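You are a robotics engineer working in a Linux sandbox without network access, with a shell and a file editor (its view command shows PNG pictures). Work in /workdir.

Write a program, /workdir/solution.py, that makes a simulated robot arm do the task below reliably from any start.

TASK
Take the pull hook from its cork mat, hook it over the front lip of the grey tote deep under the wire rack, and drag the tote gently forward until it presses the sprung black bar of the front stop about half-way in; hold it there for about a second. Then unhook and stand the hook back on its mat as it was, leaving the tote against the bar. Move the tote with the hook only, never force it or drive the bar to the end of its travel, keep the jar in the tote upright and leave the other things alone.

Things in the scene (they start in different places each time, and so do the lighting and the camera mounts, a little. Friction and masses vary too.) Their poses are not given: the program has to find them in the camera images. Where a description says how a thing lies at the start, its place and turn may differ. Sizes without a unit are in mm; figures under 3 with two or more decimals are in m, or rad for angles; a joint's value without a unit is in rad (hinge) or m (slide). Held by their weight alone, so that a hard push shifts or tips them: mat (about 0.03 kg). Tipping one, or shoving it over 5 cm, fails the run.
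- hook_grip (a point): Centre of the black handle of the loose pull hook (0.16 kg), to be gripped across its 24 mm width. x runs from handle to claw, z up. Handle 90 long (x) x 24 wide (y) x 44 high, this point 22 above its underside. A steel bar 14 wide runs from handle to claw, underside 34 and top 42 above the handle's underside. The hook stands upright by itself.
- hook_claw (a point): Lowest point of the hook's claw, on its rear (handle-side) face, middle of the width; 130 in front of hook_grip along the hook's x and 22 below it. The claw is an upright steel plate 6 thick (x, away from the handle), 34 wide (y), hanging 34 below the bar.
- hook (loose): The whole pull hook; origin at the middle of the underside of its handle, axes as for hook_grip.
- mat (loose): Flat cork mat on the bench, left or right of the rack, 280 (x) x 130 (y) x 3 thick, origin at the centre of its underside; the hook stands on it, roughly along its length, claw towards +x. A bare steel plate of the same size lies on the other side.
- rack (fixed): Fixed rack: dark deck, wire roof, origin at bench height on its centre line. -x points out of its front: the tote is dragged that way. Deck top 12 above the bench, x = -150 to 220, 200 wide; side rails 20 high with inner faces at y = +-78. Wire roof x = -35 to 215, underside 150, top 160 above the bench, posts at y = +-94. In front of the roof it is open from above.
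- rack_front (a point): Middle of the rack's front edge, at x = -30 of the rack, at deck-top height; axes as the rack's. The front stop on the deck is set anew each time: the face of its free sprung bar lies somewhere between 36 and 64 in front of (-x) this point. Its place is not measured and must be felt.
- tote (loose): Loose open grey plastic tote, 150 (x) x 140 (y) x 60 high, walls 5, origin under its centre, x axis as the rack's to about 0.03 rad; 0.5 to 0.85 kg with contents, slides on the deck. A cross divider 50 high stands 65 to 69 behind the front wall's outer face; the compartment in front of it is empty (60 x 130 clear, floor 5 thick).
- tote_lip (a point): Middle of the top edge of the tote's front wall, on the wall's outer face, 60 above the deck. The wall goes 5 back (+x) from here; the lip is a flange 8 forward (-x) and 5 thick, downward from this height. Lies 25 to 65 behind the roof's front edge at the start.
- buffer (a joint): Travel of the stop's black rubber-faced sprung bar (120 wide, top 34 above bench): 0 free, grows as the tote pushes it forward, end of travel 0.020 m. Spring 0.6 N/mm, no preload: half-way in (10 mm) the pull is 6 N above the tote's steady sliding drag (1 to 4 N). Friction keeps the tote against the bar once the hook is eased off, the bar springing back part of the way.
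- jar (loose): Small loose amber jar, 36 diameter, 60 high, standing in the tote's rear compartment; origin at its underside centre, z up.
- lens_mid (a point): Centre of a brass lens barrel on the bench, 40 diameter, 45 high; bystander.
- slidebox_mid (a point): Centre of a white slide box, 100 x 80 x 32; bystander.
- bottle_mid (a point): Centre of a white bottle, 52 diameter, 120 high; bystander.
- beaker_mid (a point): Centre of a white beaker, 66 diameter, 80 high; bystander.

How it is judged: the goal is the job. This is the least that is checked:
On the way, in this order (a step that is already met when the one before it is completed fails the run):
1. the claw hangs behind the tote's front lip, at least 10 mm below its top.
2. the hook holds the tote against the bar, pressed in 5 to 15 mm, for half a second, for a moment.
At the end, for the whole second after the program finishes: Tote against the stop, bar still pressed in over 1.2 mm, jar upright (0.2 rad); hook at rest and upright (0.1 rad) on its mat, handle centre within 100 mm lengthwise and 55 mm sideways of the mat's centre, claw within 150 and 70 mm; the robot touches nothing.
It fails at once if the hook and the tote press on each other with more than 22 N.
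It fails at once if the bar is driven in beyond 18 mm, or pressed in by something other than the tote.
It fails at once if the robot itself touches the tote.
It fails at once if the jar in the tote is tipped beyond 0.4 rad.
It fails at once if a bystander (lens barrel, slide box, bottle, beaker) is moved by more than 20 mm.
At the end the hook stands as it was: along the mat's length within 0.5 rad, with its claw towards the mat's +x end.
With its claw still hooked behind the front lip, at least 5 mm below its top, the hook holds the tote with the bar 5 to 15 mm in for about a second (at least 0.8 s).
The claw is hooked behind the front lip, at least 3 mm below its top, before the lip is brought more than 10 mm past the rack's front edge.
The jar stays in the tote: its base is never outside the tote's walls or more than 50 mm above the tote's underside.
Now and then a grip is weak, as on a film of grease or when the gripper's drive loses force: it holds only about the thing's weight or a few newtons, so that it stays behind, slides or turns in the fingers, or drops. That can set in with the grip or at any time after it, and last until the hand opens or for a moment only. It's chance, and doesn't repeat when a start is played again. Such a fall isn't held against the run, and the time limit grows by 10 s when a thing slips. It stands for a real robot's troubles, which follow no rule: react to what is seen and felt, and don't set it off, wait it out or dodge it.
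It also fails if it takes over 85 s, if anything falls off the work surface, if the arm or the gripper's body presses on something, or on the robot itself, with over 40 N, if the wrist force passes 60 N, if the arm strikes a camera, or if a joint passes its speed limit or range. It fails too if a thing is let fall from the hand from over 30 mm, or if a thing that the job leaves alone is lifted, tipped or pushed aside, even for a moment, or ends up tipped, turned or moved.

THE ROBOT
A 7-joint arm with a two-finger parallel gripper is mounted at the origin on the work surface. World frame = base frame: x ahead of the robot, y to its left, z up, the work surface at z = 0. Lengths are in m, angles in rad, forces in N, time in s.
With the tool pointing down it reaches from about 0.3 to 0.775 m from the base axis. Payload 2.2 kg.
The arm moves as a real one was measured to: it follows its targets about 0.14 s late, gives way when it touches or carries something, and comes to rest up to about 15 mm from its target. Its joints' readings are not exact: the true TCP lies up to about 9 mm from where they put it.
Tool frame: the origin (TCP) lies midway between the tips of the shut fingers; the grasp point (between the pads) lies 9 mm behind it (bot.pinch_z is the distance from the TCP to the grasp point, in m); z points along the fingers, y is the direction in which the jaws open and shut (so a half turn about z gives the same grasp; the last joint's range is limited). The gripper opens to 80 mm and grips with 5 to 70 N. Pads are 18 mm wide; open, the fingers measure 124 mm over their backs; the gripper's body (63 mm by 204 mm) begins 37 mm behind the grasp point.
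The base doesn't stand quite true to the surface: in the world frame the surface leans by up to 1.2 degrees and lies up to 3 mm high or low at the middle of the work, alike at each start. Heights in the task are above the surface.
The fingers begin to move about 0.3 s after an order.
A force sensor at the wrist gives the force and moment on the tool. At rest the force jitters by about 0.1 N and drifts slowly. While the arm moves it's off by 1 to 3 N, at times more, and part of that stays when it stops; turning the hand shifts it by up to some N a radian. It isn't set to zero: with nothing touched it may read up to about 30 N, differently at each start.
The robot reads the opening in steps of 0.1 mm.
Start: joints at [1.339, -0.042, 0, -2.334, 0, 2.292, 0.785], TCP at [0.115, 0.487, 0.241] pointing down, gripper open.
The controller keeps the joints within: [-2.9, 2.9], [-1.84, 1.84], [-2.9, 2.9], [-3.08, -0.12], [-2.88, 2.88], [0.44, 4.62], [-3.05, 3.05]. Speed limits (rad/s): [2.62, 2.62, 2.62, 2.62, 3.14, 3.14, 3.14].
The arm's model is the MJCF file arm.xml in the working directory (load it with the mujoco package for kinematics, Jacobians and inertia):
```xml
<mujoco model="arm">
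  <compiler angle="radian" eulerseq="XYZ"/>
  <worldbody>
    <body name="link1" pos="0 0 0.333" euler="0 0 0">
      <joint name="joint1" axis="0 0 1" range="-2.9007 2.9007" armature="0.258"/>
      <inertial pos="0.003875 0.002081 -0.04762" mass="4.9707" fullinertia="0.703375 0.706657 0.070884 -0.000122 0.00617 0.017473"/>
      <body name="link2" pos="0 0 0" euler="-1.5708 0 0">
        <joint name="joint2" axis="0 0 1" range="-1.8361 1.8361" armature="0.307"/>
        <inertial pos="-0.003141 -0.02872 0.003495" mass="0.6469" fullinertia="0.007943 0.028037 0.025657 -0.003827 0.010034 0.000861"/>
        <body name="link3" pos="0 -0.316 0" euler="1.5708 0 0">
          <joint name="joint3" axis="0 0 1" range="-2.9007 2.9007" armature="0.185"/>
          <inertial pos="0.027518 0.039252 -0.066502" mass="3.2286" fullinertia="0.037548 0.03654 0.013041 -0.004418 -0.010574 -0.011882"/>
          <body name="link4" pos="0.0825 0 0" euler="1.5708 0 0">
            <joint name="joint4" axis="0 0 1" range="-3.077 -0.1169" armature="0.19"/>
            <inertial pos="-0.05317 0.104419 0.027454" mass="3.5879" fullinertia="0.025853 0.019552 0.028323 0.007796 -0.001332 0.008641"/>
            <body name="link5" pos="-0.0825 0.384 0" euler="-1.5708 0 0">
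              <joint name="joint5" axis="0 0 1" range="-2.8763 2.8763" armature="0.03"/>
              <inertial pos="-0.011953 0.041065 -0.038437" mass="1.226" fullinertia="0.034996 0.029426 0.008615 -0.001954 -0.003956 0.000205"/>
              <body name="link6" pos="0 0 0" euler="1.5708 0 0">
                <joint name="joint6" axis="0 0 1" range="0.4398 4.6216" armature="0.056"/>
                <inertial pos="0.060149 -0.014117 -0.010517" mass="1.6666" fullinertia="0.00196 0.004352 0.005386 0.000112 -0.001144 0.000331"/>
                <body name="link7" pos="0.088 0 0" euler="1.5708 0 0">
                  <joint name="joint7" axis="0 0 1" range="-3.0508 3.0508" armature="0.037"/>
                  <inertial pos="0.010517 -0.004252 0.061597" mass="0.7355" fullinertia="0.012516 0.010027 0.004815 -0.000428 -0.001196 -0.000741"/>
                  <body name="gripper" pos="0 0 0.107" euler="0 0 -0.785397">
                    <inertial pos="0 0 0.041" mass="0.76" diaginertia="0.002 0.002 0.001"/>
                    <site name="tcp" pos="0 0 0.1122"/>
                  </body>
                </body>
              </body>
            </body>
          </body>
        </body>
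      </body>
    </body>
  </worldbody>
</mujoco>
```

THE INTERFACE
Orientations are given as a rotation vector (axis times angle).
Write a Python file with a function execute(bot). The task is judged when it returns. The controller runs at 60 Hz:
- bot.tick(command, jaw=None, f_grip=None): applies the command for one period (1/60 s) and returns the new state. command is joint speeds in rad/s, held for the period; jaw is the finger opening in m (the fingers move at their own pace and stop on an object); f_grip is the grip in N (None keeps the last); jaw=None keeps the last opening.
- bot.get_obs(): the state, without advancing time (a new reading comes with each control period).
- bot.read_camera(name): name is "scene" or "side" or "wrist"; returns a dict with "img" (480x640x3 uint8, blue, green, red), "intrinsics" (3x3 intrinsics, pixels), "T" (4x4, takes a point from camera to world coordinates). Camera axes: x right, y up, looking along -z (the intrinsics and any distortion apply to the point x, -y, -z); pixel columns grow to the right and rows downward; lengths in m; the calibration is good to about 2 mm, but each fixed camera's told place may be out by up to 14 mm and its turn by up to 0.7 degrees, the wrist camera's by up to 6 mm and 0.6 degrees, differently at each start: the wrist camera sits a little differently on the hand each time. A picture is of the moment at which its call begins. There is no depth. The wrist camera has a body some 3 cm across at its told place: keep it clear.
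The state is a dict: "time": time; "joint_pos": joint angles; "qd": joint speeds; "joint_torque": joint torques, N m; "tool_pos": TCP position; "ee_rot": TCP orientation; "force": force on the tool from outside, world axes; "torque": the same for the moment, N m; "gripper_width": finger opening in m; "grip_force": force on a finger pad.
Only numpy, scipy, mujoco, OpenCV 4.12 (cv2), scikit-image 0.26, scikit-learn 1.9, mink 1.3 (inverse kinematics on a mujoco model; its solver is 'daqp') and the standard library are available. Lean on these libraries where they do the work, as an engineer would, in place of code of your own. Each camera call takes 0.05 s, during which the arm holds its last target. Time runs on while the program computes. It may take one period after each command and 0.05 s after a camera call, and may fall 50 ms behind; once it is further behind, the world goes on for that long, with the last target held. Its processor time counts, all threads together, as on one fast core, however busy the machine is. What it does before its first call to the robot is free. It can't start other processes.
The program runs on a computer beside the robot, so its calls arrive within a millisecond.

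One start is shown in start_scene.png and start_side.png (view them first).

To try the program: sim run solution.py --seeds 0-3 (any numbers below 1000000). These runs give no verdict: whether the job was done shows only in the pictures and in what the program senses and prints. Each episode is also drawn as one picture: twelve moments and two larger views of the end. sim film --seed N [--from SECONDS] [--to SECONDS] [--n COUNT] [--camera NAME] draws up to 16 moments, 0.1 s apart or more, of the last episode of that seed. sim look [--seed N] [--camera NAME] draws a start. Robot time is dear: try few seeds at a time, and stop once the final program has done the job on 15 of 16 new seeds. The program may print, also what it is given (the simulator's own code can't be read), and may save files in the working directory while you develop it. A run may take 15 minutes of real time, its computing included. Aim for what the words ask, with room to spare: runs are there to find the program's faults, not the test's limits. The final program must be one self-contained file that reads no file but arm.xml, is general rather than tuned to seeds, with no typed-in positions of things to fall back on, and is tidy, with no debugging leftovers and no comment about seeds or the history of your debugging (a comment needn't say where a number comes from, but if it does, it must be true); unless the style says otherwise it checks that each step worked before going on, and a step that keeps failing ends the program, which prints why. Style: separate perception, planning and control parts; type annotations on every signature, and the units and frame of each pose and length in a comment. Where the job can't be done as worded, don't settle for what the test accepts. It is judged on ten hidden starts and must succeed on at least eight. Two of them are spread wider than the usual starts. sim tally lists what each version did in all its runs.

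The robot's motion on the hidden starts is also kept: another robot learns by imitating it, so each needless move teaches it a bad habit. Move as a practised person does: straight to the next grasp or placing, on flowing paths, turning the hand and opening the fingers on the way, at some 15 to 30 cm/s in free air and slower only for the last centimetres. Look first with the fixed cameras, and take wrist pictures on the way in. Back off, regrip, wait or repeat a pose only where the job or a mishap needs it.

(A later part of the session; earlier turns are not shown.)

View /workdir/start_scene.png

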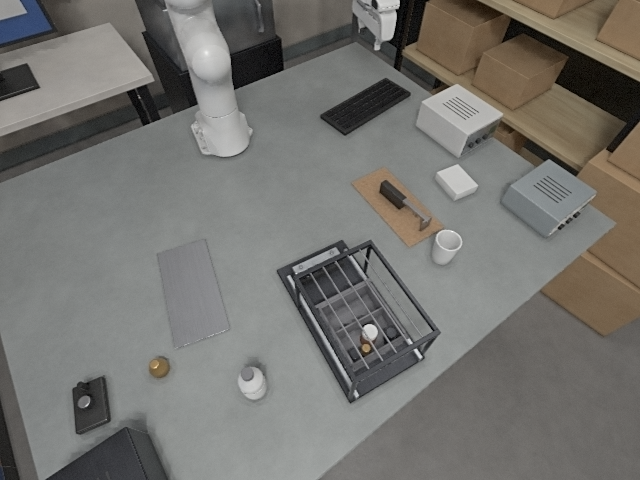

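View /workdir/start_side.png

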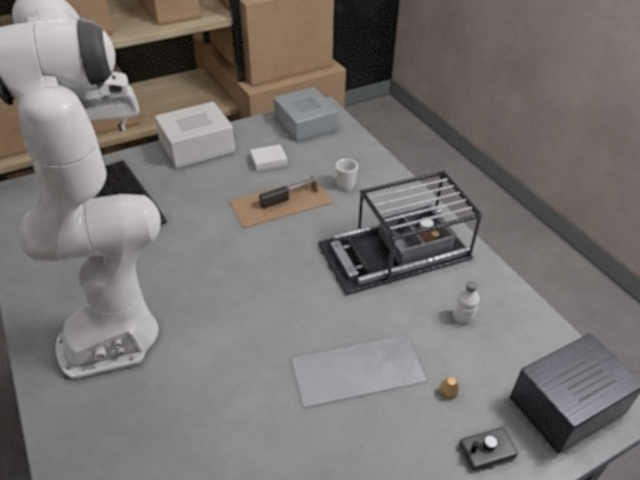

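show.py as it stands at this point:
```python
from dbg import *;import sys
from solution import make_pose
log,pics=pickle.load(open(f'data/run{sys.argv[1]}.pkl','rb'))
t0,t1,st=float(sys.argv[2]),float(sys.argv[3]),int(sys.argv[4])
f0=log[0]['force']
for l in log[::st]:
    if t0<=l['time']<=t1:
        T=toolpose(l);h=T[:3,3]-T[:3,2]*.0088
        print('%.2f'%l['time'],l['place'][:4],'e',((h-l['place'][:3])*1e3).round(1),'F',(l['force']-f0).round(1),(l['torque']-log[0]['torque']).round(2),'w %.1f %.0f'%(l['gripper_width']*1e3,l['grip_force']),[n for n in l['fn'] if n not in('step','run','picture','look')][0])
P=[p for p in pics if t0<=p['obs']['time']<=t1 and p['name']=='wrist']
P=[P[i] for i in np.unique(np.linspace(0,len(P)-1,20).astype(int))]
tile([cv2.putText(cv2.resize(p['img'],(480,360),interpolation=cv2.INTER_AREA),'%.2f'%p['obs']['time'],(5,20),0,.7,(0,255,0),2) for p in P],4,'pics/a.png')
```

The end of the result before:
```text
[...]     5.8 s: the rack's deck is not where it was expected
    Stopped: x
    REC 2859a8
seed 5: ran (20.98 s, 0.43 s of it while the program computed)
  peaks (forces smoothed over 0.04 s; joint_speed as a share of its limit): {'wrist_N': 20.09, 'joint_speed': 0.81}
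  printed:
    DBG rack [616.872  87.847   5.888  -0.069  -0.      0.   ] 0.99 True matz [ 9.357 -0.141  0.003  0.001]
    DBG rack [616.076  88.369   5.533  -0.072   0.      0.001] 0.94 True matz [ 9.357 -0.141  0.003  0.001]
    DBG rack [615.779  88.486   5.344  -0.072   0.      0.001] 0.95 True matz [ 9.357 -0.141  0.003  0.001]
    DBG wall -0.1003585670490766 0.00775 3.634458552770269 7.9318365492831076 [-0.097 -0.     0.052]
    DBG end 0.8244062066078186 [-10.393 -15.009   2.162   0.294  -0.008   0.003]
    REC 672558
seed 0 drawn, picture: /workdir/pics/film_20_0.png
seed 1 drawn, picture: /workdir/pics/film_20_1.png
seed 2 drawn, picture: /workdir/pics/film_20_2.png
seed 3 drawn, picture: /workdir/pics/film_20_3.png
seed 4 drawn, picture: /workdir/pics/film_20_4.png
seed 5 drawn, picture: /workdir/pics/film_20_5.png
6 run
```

```bash
cd /workdir; python show.py 1 11.5 18 5; cp pics/a.png pics/b.png;  python show.py 5 8 21 7; cp pics/a.png pics/c.png; python show.py 4 4.5 18 100
```

View /workdir/pics/b.png

View /workdir/pics/a.png

```text
11.54 [ 0.365 -0.06   0.088  0.137] e [1.3 0.3 0.1] F [ 7.1  2.3 -4.1] [ 0.22 -1.57  0.19] w 23.6 65 follow
11.68 [ 0.365 -0.06   0.088  0.137] e [1.3 0.3 0.2] F [ 7.   1.8 -4.1] [ 0.08 -1.42  0.14] w 23.6 65 follow
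11.76 [ 0.365 -0.06   0.088  0.137] e [1.4 0.3 0.2] F [ 7.2  2.  -4.2] [ 0.08 -1.47  0.13] w 23.6 65 follow
11.84 [ 0.365 -0.06   0.088  0.137] e [1.4 0.3 0.2] F [ 7.2  1.8 -4.2] [ 0.08 -1.48  0.13] w 23.6 65 press_stop
11.93 [ 0.365 -0.06   0.088  0.137] e [1.4 0.3 0.2] F [ 7.2  1.9 -4.3] [ 0.08 -1.49  0.14] w 23.6 65 press_stop
12.06 [ 0.365 -0.06   0.088  0.137] e [1.4 0.3 0.2] F [ 7.5  2.  -4.2] [ 0.09 -1.54  0.13] w 23.6 65 press_stop
12.14 [ 0.365 -0.06   0.088  0.137] e [1.4 0.3 0.2] F [ 7.5  1.9 -4.4] [ 0.09 -1.57  0.13] w 23.6 65 press_stop
12.22 [ 0.365 -0.06   0.088  0.137] e [1.4 0.3 0.2] F [ 7.9  1.9 -4.4] [ 0.1  -1.64  0.13] w 23.6 65 press_stop
12.31 [ 0.365 -0.06   0.088  0.137] e [1.3 0.3 0.2] F [ 8.1  2.1 -4.5] [ 0.12 -1.67  0.14] w 23.6 65 press_stop
12.44 [ 0.365 -0.06   0.088  0.137] e [1.2 0.3 0.1] F [ 8.2  2.  -4.2] [ 0.12 -1.71  0.14] w 23.6 65 press_stop
12.53 [ 0.365 -0.06   0.088  0.137] e [1.2 0.3 0.1] F [ 8.1  2.  -4.2] [ 0.13 -1.72  0.15] w 23.6 65 press_stop
12.61 [ 0.365 -0.06   0.088  0.137] e [1.2 0.3 0.1] F [ 8.2  2.3 -4. ] [ 0.14 -1.74  0.14] w 23.6 65 press_stop
12.69 [ 0.365 -0.06   0.088  0.137] e [1.1 0.3 0. ] F [ 8.2  2.4 -3.8] [ 0.17 -1.77  0.15] w 23.6 65 press_stop
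12.82 [ 0.365 -0.06   0.088  0.137] e [1.1 0.3 0. ] F [ 8.2  2.5 -3.9] [ 0.18 -1.78  0.16] w 23.6 65 press_stop
12.91 [ 0.365 -0.06   0.088  0.137] e [ 1.   0.3 -0. ] F [ 8.4  2.4 -3.9] [ 0.17 -1.8   0.16] w 23.6 65 press_stop
12.99 [ 0.365 -0.06   0.088  0.137] e [ 0.9  0.3 -0. ] F [ 8.4  2.5 -3.8] [ 0.19 -1.81  0.17] w 23.6 65 follow
13.07 [ 0.365 -0.06   0.088  0.137] e [ 0.6  0.2 -0. ] F [ 8.3  2.6 -3.7] [ 0.19 -1.81  0.16] w 23.6 65 check_grip
13.21 [ 0.366 -0.06   0.088  0.137] e [-0.7  0.   0. ] F [ 6.3  2.3 -3. ] [ 0.15 -1.44  0.17] w 23.6 65 follow
13.29 [ 0.368 -0.06   0.088  0.137] e [-2.2 -0.2  0.2] F [ 3.7  2.2 -2. ] [ 0.1  -0.91  0.2 ] w 23.6 65 follow
13.38 [ 0.37  -0.059  0.088  0.137] e [-3.5 -0.5  0.5] F [ 2.5  2.6 -2.3] [ 0.2  -0.64  0.26] w 23.6 65 follow
13.51 [ 0.373 -0.059  0.088  0.137] e [-4.1 -0.4  1.1] F [ 0.9  1.7 -1.5] [ 0.04 -0.31  0.22] w 23.6 65 follow
13.59 [ 0.376 -0.059  0.088  0.137] e [-4.2 -0.4  0.9] F [-0.1  0.9 -1.7] [ 0.01 -0.16  0.2 ] w 23.6 65 follow
13.68 [ 0.377 -0.058  0.088  0.137] e [-3.9 -0.5  0.8] F [ 0.1  1.2 -1.6] [-0.   -0.15  0.2 ] w 23.6 65 follow
13.76 [ 0.379 -0.058  0.088  0.137] e [-3.4 -0.5  0.7] F [ 0.3  1.5 -1.5] [ 0.   -0.16  0.2 ] w 23.6 65 follow
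13.89 [ 0.38  -0.058  0.089  0.137] e [-2.  -0.6 -0.3] F [-0.7  1.1 -1.8] [ 0.01 -0.09  0.19] w 23.6 65 follow
13.97 [ 0.38  -0.058  0.094  0.137] e [-0.1 -1.  -1.6] F [ 1.   1.5 -2.2] [-0.01 -0.28  0.2 ] w 23.6 65 follow
14.06 [ 0.38  -0.058  0.101  0.137] e [-0.7 -1.  -1.6] F [-0.1  1.1 -2.4] [ 0.01 -0.1   0.2 ] w 23.6 65 follow
14.14 [ 0.38  -0.058  0.11   0.137] e [-0.5 -1.1 -0.2] F [ 0.5  1.4 -0.9] [-0.01 -0.18  0.19] w 23.6 65 follow
14.32 [ 0.38  -0.058  0.125  0.137] e [-0.7 -0.9  2.5] F [-0.7  1.8 -0.6] [ 0.02 -0.1   0.21] w 23.6 65 follow
14.41 [ 0.38  -0.056  0.128  0.135] e [-2.  -1.5  2.5] F [1.1 0.4 1.2] [-0.16 -0.28  0.19] w 23.6 65 follow
14.49 [ 0.379 -0.05   0.128  0.128] e [-5.7 -0.2 -1.7] F [-2.4  1.4 -3.7] [-0.07  0.21  0.22] w 23.6 65 follow
14.57 [ 0.377 -0.039  0.128  0.116] e [-1.1 -0.1 -1.2] F [-0.4  1.3 -1.8] [-0.1  -0.11  0.21] w 23.6 65 follow
14.71 [ 0.373 -0.011  0.128  0.086] e [-0.7 -0.9 -1.8] F [ 0.8  1.4 -1.3] [-0.07 -0.2   0.23] w 23.6 65 follow
14.79 [0.371 0.012 0.128 0.061] e [-1.8 -1.1 -1.6] F [ 0.2 -1.  -2. ] [-0.18 -0.    0.21] w 23.6 65 follow
14.88 [0.37  0.039 0.128 0.032] e [-1.   0.8  0. ] F [-0.2  0.1 -0.5] [-0.03 -0.03  0.19] w 23.6 65 follow
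14.96 [0.371 0.068 0.128 0.001] e [-1.   1.5  1.9] F [-1.   0.2 -1.9] [ 0.03 -0.08  0.2 ] w 23.6 65 follow
15.09 [ 0.375  0.117  0.128 -0.05 ] e [-1.5  0.8  2.7] F [-1.3  0.5 -0.4] [0.05 0.02 0.21] w 23.6 65 follow
15.18 [ 0.38   0.146  0.128 -0.08 ] e [-0.5  0.7  2.2] F [-0.1  1.2 -2.5] [ 0.06 -0.14  0.17] w 23.6 65 follow
15.26 [ 0.385  0.171  0.128 -0.107] e [-0.1  1.1  2. ] F [ 0.2  3.2 -1.5] [ 0.13 -0.16  0.18] w 23.6 65 follow
15.34 [ 0.391  0.193  0.127 -0.13 ] e [-1.3  0.8  1.3] F [ 0.2  1.7 -1.9] [ 0.16 -0.12  0.18] w 23.6 65 follow
15.47 [ 0.398  0.217  0.121 -0.155] e [-2.   1.3  0.5] F [ 0.2  2.5 -0.5] [ 0.24 -0.1   0.15] w 23.6 65 follow
15.56 [ 0.401  0.226  0.115 -0.163] e [-2.   0.7  0.2] F [ 0.3  2.5 -0.8] [ 0.19 -0.12  0.2 ] w 23.6 65 follow
15.64 [ 0.402  0.23   0.107 -0.167] e [-1.6 -1.7 -0.4] F [-0.1  1.2 -1.7] [ 0.04 -0.15  0.18] w 23.6 65 follow
15.72 [ 0.402  0.23   0.097 -0.168] e [-1.3 -2.4 -0.5] F [-0.   1.3 -1.9] [ 0.   -0.12  0.19] w 23.6 65 check_grip
15.86 [ 0.402  0.23   0.08  -0.168] e [-0.1 -1.7 -0.2] F [-0.4  1.1 -1.4] [ 0.03 -0.14  0.18] w 23.6 65 follow
15.94 [ 0.402  0.23   0.069 -0.168] e [ 0.4 -1.4 -0.2] F [ 1.1  0.9 -1.6] [ 0.01 -0.1   0.19] w 23.6 65 lower
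16.02 [ 0.402  0.23   0.059 -0.168] e [ 0.9 -1.  -0.1] F [-0.2  1.4 -1.8] [ 0.02 -0.12  0.19] w 23.6 65 lower
16.16 [ 0.402  0.23   0.047 -0.168] e [ 1.1 -0.7  0.1] F [-0.1  1.9 -1.8] [ 0.01 -0.12  0.19] w 23.6 65 lower
16.24 [ 0.402  0.23   0.041 -0.168] e [ 1.1 -0.5 -0.5] F [-0.2  1.9 -2.7] [-0.02 -0.06  0.19] w 23.6 65 lower
8.08 [ 0.498  0.097  0.123 -0.072] e [ 0.2  0.5 -0.2] F [ 1.1 -0.5 -1.4] [ 0.   -0.01 -0.56] w 23.6 65 follow
8.20 [ 0.502  0.097  0.122 -0.072] e [-1.1 -0.9 -0.7] F [-0.6 -1.2 -1.8] [-0.12  0.12 -0.57] w 23.6 65 follow
8.32 [ 0.502  0.097  0.118 -0.072] e [-1.5  0.  -0.3] F [ 0.6 -0.5 -0.2] [-0.03 -0.03 -0.56] w 23.6 65 follow
8.48 [ 0.502  0.097  0.107 -0.072] e [-2.   0.7 -2.4] F [-0.5 -0.7 -1.9] [-0.07  0.14 -0.56] w 23.6 65 lower
8.60 [ 0.502  0.097  0.098 -0.072] e [-0.5  1.  -1. ] F [ 0.1  0.2 -1.1] [-0.06  0.07 -0.57] w 23.6 65 lower
8.72 [ 0.502  0.097  0.091 -0.072] e [0.3 0.9 0.5] F [ 0.8 -0.9 -1.5] [-0.05  0.06 -0.56] w 23.6 65 check_grip
8.88 [ 0.502  0.097  0.086 -0.072] e [ 0.2  0.7 -0.3] F [ 0.  -0.6 -1.5] [-0.05  0.06 -0.57] w 23.6 65 lower
9.00 [ 0.502  0.097  0.086 -0.072] e [ 0.4  0.7 -0.2] F [-0.1 -0.9 -1.6] [-0.07  0.08 -0.57] w 23.6 65 press_stop
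9.17 [ 0.497  0.097  0.086 -0.072] e [ 0.9  0.2 -1. ] F [ 0.1 -0.5 -0.8] [-0.08  0.06 -0.55] w 23.6 65 press_stop
9.28 [ 0.492  0.097  0.086 -0.072] e [ 1.2  0.4 -0.6] F [-0.2 -0.7 -1.3] [-0.06  0.04 -0.56] w 23.6 65 press_stop
9.40 [ 0.487  0.098  0.086 -0.072] e [ 1.8  0.7 -0.2] F [ 3.6 -0.6 -3.6] [-0.13 -0.59 -0.61] w 23.6 65 press_stop
9.57 [ 0.479  0.098  0.086 -0.072] e [ 2.6  0.1 -0.5] F [ 3.5 -1.2 -2.4] [-0.14 -0.68 -0.59] w 23.6 65 press_stop
9.68 [ 0.473  0.099  0.086 -0.072] e [ 1.9  0.5 -0.3] F [ 3.3 -1.3 -1.9] [-0.14 -0.63 -0.6 ] w 23.6 65 press_stop
9.80 [ 0.467  0.099  0.086 -0.072] e [ 1.5  0.5 -0.2] F [ 3.4 -1.4 -2.7] [-0.09 -0.61 -0.58] w 23.6 65 press_stop
9.97 [ 0.459  0.1    0.086 -0.072] e [ 1.1  0.4 -0.3] F [ 2.9 -0.9 -2.8] [-0.11 -0.63 -0.58] w 23.6 65 press_stop
10.08 [ 0.454  0.1    0.086 -0.072] e [ 0.9  0.5 -0.1] F [ 2.7 -1.4 -2.4] [-0.11 -0.59 -0.58] w 23.6 65 press_stop
10.25 [ 0.448  0.101  0.086 -0.072] e [ 0.9  0.3 -0.1] F [ 3.  -1.2 -2.9] [-0.08 -0.59 -0.57] w 23.6 65 press_stop
10.37 [ 0.445  0.101  0.086 -0.072] e [ 0.8  0.1 -0.1] F [ 3.1 -1.  -2.6] [-0.1  -0.64 -0.56] w 23.6 65 press_stop
10.48 [ 0.442  0.101  0.086 -0.072] e [ 0.5  0.2 -0. ] F [ 3.3 -0.6 -2.8] [-0.07 -0.63 -0.57] w 23.6 65 press_stop
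10.65 [ 0.438  0.101  0.086 -0.072] e [ 0.4  0.1 -0.1] F [ 3.4 -0.6 -2.8] [-0.09 -0.69 -0.57] w 23.6 65 press_stop
10.77 [ 0.435  0.101  0.086 -0.072] e [ 0.3  0.1 -0. ] F [ 3.7 -0.6 -2.6] [-0.1  -0.65 -0.57] w 23.6 65 press_stop
10.88 [ 0.433  0.102  0.086 -0.072] e [ 0.3  0.  -0. ] F [ 3.1 -1.1 -2.4] [-0.1  -0.66 -0.56] w 23.6 65 press_stop
11.05 [ 0.429  0.102  0.086 -0.072] e [ 0.1  0.  -0.1] F [ 3.6 -0.7 -2.2] [-0.1  -0.67 -0.57] w 23.6 65 press_stop
11.17 [ 0.427  0.102  0.086 -0.072] e [0.1 0.  0. ] F [ 3.6 -0.7 -2.7] [-0.08 -0.66 -0.56] w 23.6 65 press_stop
11.28 [ 0.424  0.102  0.086 -0.072] e [ 0.2 -0.  -0.1] F [ 3.1 -0.5 -2.9] [-0.1  -0.68 -0.56] w 23.6 65 check_grip
11.45 [ 0.42   0.103  0.086 -0.072] e [ 0.  0. -0.] F [ 3.1 -0.7 -2.3] [-0.1  -0.67 -0.56] w 23.6 65 press_stop
11.57 [ 0.418  0.103  0.086 -0.072] e [ 0.1 -0.   0. ] F [ 3.7 -0.8 -2.6] [-0.08 -0.67 -0.56] w 23.6 65 press_stop
11.73 [ 0.414  0.103  0.086 -0.072] e [ 0.1 -0.  -0.1] F [ 3.5 -0.9 -2.4] [-0.11 -0.71 -0.58] w 23.6 65 press_stop
11.85 [ 0.412  0.103  0.086 -0.072] e [-0. -0. -0.] F [ 3.3 -1.1 -2.2] [-0.09 -0.67 -0.58] w 23.6 65 press_stop
11.97 [ 0.409  0.103  0.086 -0.072] e [ 0.1 -0.1 -0. ] F [ 3.3 -0.8 -2.1] [-0.1  -0.7  -0.56] w 23.6 65 press_stop
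12.13 [ 0.405  0.104  0.086 -0.072] e [-0. -0. -0.] F [ 4.  -0.8 -2.1] [-0.1  -0.72 -0.57] w 23.6 65 press_stop
12.25 [ 0.403  0.104  0.086 -0.072] e [-0. -0.  0.] F [ 3.8 -0.8 -2.3] [-0.1  -0.71 -0.57] w 23.6 65 press_stop
12.37 [ 0.4    0.104  0.086 -0.072] e [ 0.1 -0.1 -0. ] F [ 4.  -1.1 -2.6] [-0.1  -0.78 -0.58] w 23.6 65 press_stop
12.53 [ 0.397  0.104  0.086 -0.072] e [ 0.6 -0.1 -0.1] F [ 5.1 -1.4 -3.2] [-0.14 -1.02 -0.56] w 23.6 65 press_stop
12.65 [ 0.394  0.104  0.086 -0.072] e [ 1.  -0.1 -0. ] F [ 6.1 -1.4 -3.5] [-0.16 -1.2  -0.55] w 23.6 65 press_stop
12.82 [ 0.39   0.105  0.086 -0.072] e [ 1.4 -0.2 -0. ] F [ 7.2 -0.9 -4.1] [-0.18 -1.42 -0.55] w 23.6 65 press_stop
12.93 [ 0.389  0.105  0.086 -0.072] e [ 1.2 -0.2  0. ] F [ 6.9 -1.4 -4.7] [-0.19 -1.37 -0.56] w 23.6 65 follow
13.05 [ 0.389  0.105  0.086 -0.072] e [ 0.9 -0.3  0. ] F [ 5.8 -0.4 -3.8] [ 0.03 -1.06 -0.47] w 23.6 65 follow
13.22 [ 0.389  0.105  0.086 -0.072] e [ 0.7 -0.2  0. ] F [ 5.7 -0.5 -3.9] [ 0.03 -1.06 -0.47] w 23.6 65 press_stop
13.33 [ 0.389  0.105  0.086 -0.072] e [ 0.7 -0.2  0. ] F [ 5.9 -0.4 -3.8] [ 0.03 -1.07 -0.47] w 23.6 65 press_stop
13.45 [ 0.389  0.105  0.086 -0.072] e [ 0.7 -0.2  0. ] F [ 6.1 -0.4 -4. ] [ 0.03 -1.13 -0.46] w 23.6 65 press_stop
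13.62 [ 0.389  0.105  0.086 -0.072] e [ 0.7 -0.3  0. ] F [ 6.3 -0.4 -4.2] [ 0.03 -1.2  -0.47] w 23.6 65 press_stop
13.73 [ 0.389  0.105  0.086 -0.072] e [ 0.7 -0.3  0. ] F [ 6.6 -0.5 -4.1] [ 0.04 -1.27 -0.46] w 23.6 65 press_stop
13.85 [ 0.389  0.105  0.086 -0.072] e [ 0.7 -0.3  0. ] F [ 6.9 -0.4 -4.3] [ 0.03 -1.33 -0.46] w 23.6 65 check_grip
14.02 [ 0.389  0.105  0.086 -0.072] e [ 0.6 -0.3  0. ] F [ 7.4 -0.5 -4.3] [ 0.03 -1.41 -0.45] w 23.6 65 press_stop
14.13 [ 0.389  0.105  0.086 -0.072] e [ 0.6 -0.3  0. ] F [ 7.6 -0.5 -4.6] [ 0.03 -1.46 -0.46] w 23.6 65 press_stop
14.30 [ 0.389  0.105  0.086 -0.072] e [ 0.6 -0.3  0. ] F [ 8.  -0.6 -4.5] [ 0.02 -1.55 -0.45] w 23.6 65 follow
14.42 [ 0.39   0.105  0.086 -0.072] e [ 0.4 -0.2  0. ] F [ 7.9 -0.6 -4.6] [ 0.02 -1.52 -0.45] w 23.6 65 follow
14.53 [ 0.391  0.105  0.086 -0.072] e [-0.5 -0.1  0.2] F [ 5.3 -0.3 -3.1] [ 0.04 -1.08 -0.47] w 23.6 65 follow
14.70 [ 0.394  0.104  0.086 -0.072] e [-3.   0.2  0.7] F [ 2.6 -1.2 -3. ] [-0.2 -0.5 -0.6] w 23.6 65 follow
14.82 [ 0.397  0.104  0.086 -0.072] e [-3.2 -0.1  1.1] F [ 1.2 -0.9 -2.2] [-0.01 -0.19 -0.53] w 23.6 65 follow
14.93 [ 0.4    0.104  0.086 -0.072] e [-3.5 -0.   0.7] F [-0.5 -0.8 -1.5] [-0.07  0.1  -0.58] w 23.6 65 follow
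15.10 [ 0.403  0.104  0.086 -0.072] e [-2.8 -0.1  0.5] F [-0.  -0.3 -1.6] [-0.05  0.06 -0.57] w 23.6 65 follow
15.22 [ 0.405  0.104  0.087 -0.072] e [-2.3  0.2  0.2] F [-2.5 -1.1 -2.3] [-0.1   0.31 -0.58] w 23.6 65 follow
15.38 [ 0.405  0.104  0.096 -0.072] e [-0.3  0.9 -0.8] F [ 0.2 -0.6 -2.7] [-0.06  0.1  -0.56] w 23.6 65 follow
15.50 [ 0.405  0.104  0.108 -0.072] e [ 0.2  1.  -0.2] F [-0.  -1.  -1.5] [-0.01 -0.09 -0.58] w 23.6 65 follow
15.67 [ 0.405  0.103  0.123 -0.072] e [-1.3  0.8  0.4] F [-0.1 -1.4 -1.1] [-0.06  0.09 -0.56] w 23.6 65 follow
15.78 [ 0.405  0.1    0.126 -0.07 ] e [-3.2  0.7 -0.8] F [ 0.1  0.1 -1.1] [ 0.07  0.08 -0.55] w 23.6 65 follow
15.90 [ 0.404  0.09   0.126 -0.064] e [-1.7  0.8 -2.4] F [-0.6 -0.2 -2.2] [ 0.11 -0.01 -0.59] w 23.6 65 follow
16.07 [ 0.4    0.061  0.126 -0.046] e [-1.1  0.7 -1.3] F [ 0.2  0.1 -1.4] [ 0.05 -0.04 -0.6 ] w 23.6 65 follow
16.18 [ 0.396  0.031  0.126 -0.027] e [-1.   0.6 -0.5] F [ 0.1  0.2 -2. ] [ 0.08  0.01 -0.57] w 23.6 65 follow
16.30 [ 0.39  -0.008  0.126 -0.004] e [ 0.  -1.2  0. ] F [ 1.3 -1.  -1.2] [-0.04  0.07 -0.6 ] w 23.6 65 follow
16.47 [ 0.382 -0.07   0.126  0.034] e [-0.   3.4 -0.2] F [ 0.8  2.2 -2.3] [ 0.18  0.27 -0.54] w 23.6 65 follow
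16.58 [ 0.376 -0.116  0.126  0.062] e [-0.4 -0.1  2.1] F [ 0.7  0.1 -4.2] [-0.13  0.06 -0.65] w 23.6 65 follow
16.70 [ 0.37  -0.159  0.126  0.088] e [-1.8 -3.7  2.1] F [-0.6 -2.9 -1.3] [-0.3   0.17 -0.63] w 23.6 65 follow
16.87 [ 0.363 -0.212  0.126  0.121] e [1.9 3.8 0.3] F [ 1.   0.8 -2.4] [ 0.12 -0.07 -0.62] w 23.6 65 follow
16.98 [ 0.36  -0.24   0.126  0.138] e [-0.8 -1.2 -0.2] F [ 1.2 -3.2  0.6] [-0.44  0.19 -0.58] w 23.6 65 follow
17.10 [ 0.357 -0.26   0.122  0.15 ] e [ 0.4  1.4 -2.5] F [ 0.6 -1.4 -1.1] [-0.13  0.03 -0.64] w 23.6 65 check_grip
17.27 [ 0.355 -0.272  0.111  0.158] e [ 2.3  2.6 -2.5] F [ 1.3 -1.1  0.2] [-0.06  0.   -0.66] w 23.6 65 follow
17.38 [ 0.355 -0.274  0.098  0.159] e [-0.4  1.  -2.2] F [-0.1 -0.5 -0.1] [-0.1   0.05 -0.63] w 23.6 65 follow
17.55 [ 0.355 -0.274  0.078  0.159] e [-0.   0.5 -0.3] F [-0.6 -1.7 -0.4] [-0.16  0.09 -0.67] w 23.6 65 follow
17.67 [ 0.355 -0.274  0.064  0.159] e [0.7 0.8 0.1] F [-1.5 -2.2 -2.1] [-0.19  0.15 -0.69] w 23.6 65 lower
17.78 [ 0.355 -0.274  0.052  0.159] e [-0.  -1.3  0.5] F [-0.9  0.7 -0.7] [ 0.03  0.08 -0.59] w 23.6 65 lower
17.95 [ 0.355 -0.274  0.042  0.159] e [-1.2 -3.4  2.9] F [-3.9 -1.5  5.2] [ 0.03  0.16 -0.59] w 23.6 65 lower
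18.07 [ 0.355 -0.274  0.039  0.159] e [-0.3 -2.7  4.1] F [-1.9 -2.   4.6] [-0.27 -0.04 -0.64] w 23.6 65 finish
18.18 [ 0.355 -0.274  0.039  0.159] e [ 0.  -2.2  4. ] F [-3.2 -2.8  9. ] [-0.54  0.17 -0.74] w 23.6 65 wait
18.30 [ 0.355 -0.274  0.039  0.159] e [ 0.  -2.2  4. ] F [-3.9 -2.8 10.5] [-0.56  0.31 -0.74] w 23.6 65 wait
18.42 [ 0.355 -0.274  0.039  0.159] e [-0.1 -1.9  3.6] F [-0.1 -1.5  1.7] [-0.2   0.08 -0.64] w 24.8 0 wait
18.53 [ 0.355 -0.274  0.039  0.159] e [-0.9  1.7 -1.2] F [ 0.2 -0.5 -1.1] [-0.02  0.08 -0.65] w 34.5 0 wait
18.65 [ 0.355 -0.274  0.04   0.159] e [-0.1  1.3 -2. ] F [ 0.  -0.6  0.3] [-0.11  0.03 -0.65] w 46.0 0 finish
18.77 [ 0.355 -0.274  0.044  0.159] e [ 1.9  0.1 -3.6] F [ 0.5 -1.1 -1.2] [-0.11  0.06 -0.65] w 57.1 0 finish
18.88 [ 0.355 -0.274  0.058  0.159] e [ 3.5 -0.9 -3.5] F [-0.8 -0.4 -0.6] [-0.1   0.06 -0.63] w 59.8 0 finish
19.00 [ 0.355 -0.274  0.08   0.159] e [ 3.5  0.2 -1.7] F [-0.5 -0.9 -0.2] [-0.23  0.13 -0.63] w 60.0 0 finish
19.12 [ 0.355 -0.274  0.104  0.159] e [ 4.1  1.7 -3.1] F [-0.1 -0.4 -0.3] [-0.09  0.03 -0.62] w 60.0 0 finish
19.23 [ 0.355 -0.274  0.125  0.159] e [ 4.9  3.5 -5. ] F [ 0.5 -0.1  0.1] [ 0.04  0.08 -0.63] w 60.0 0 finish
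19.35 [ 0.355 -0.274  0.138  0.159] e [ 5.5  3.2 -4.4] F [ 0.5 -0.4  1.2] [-0.03 -0.   -0.61] w 60.0 0 finish
19.47 [ 0.355 -0.274  0.141  0.159] e [ 4.7  3.6 -5.6] F [ 0.2 -0.7  0. ] [-0.05 -0.03 -0.62] w 60.0 0 finish
```

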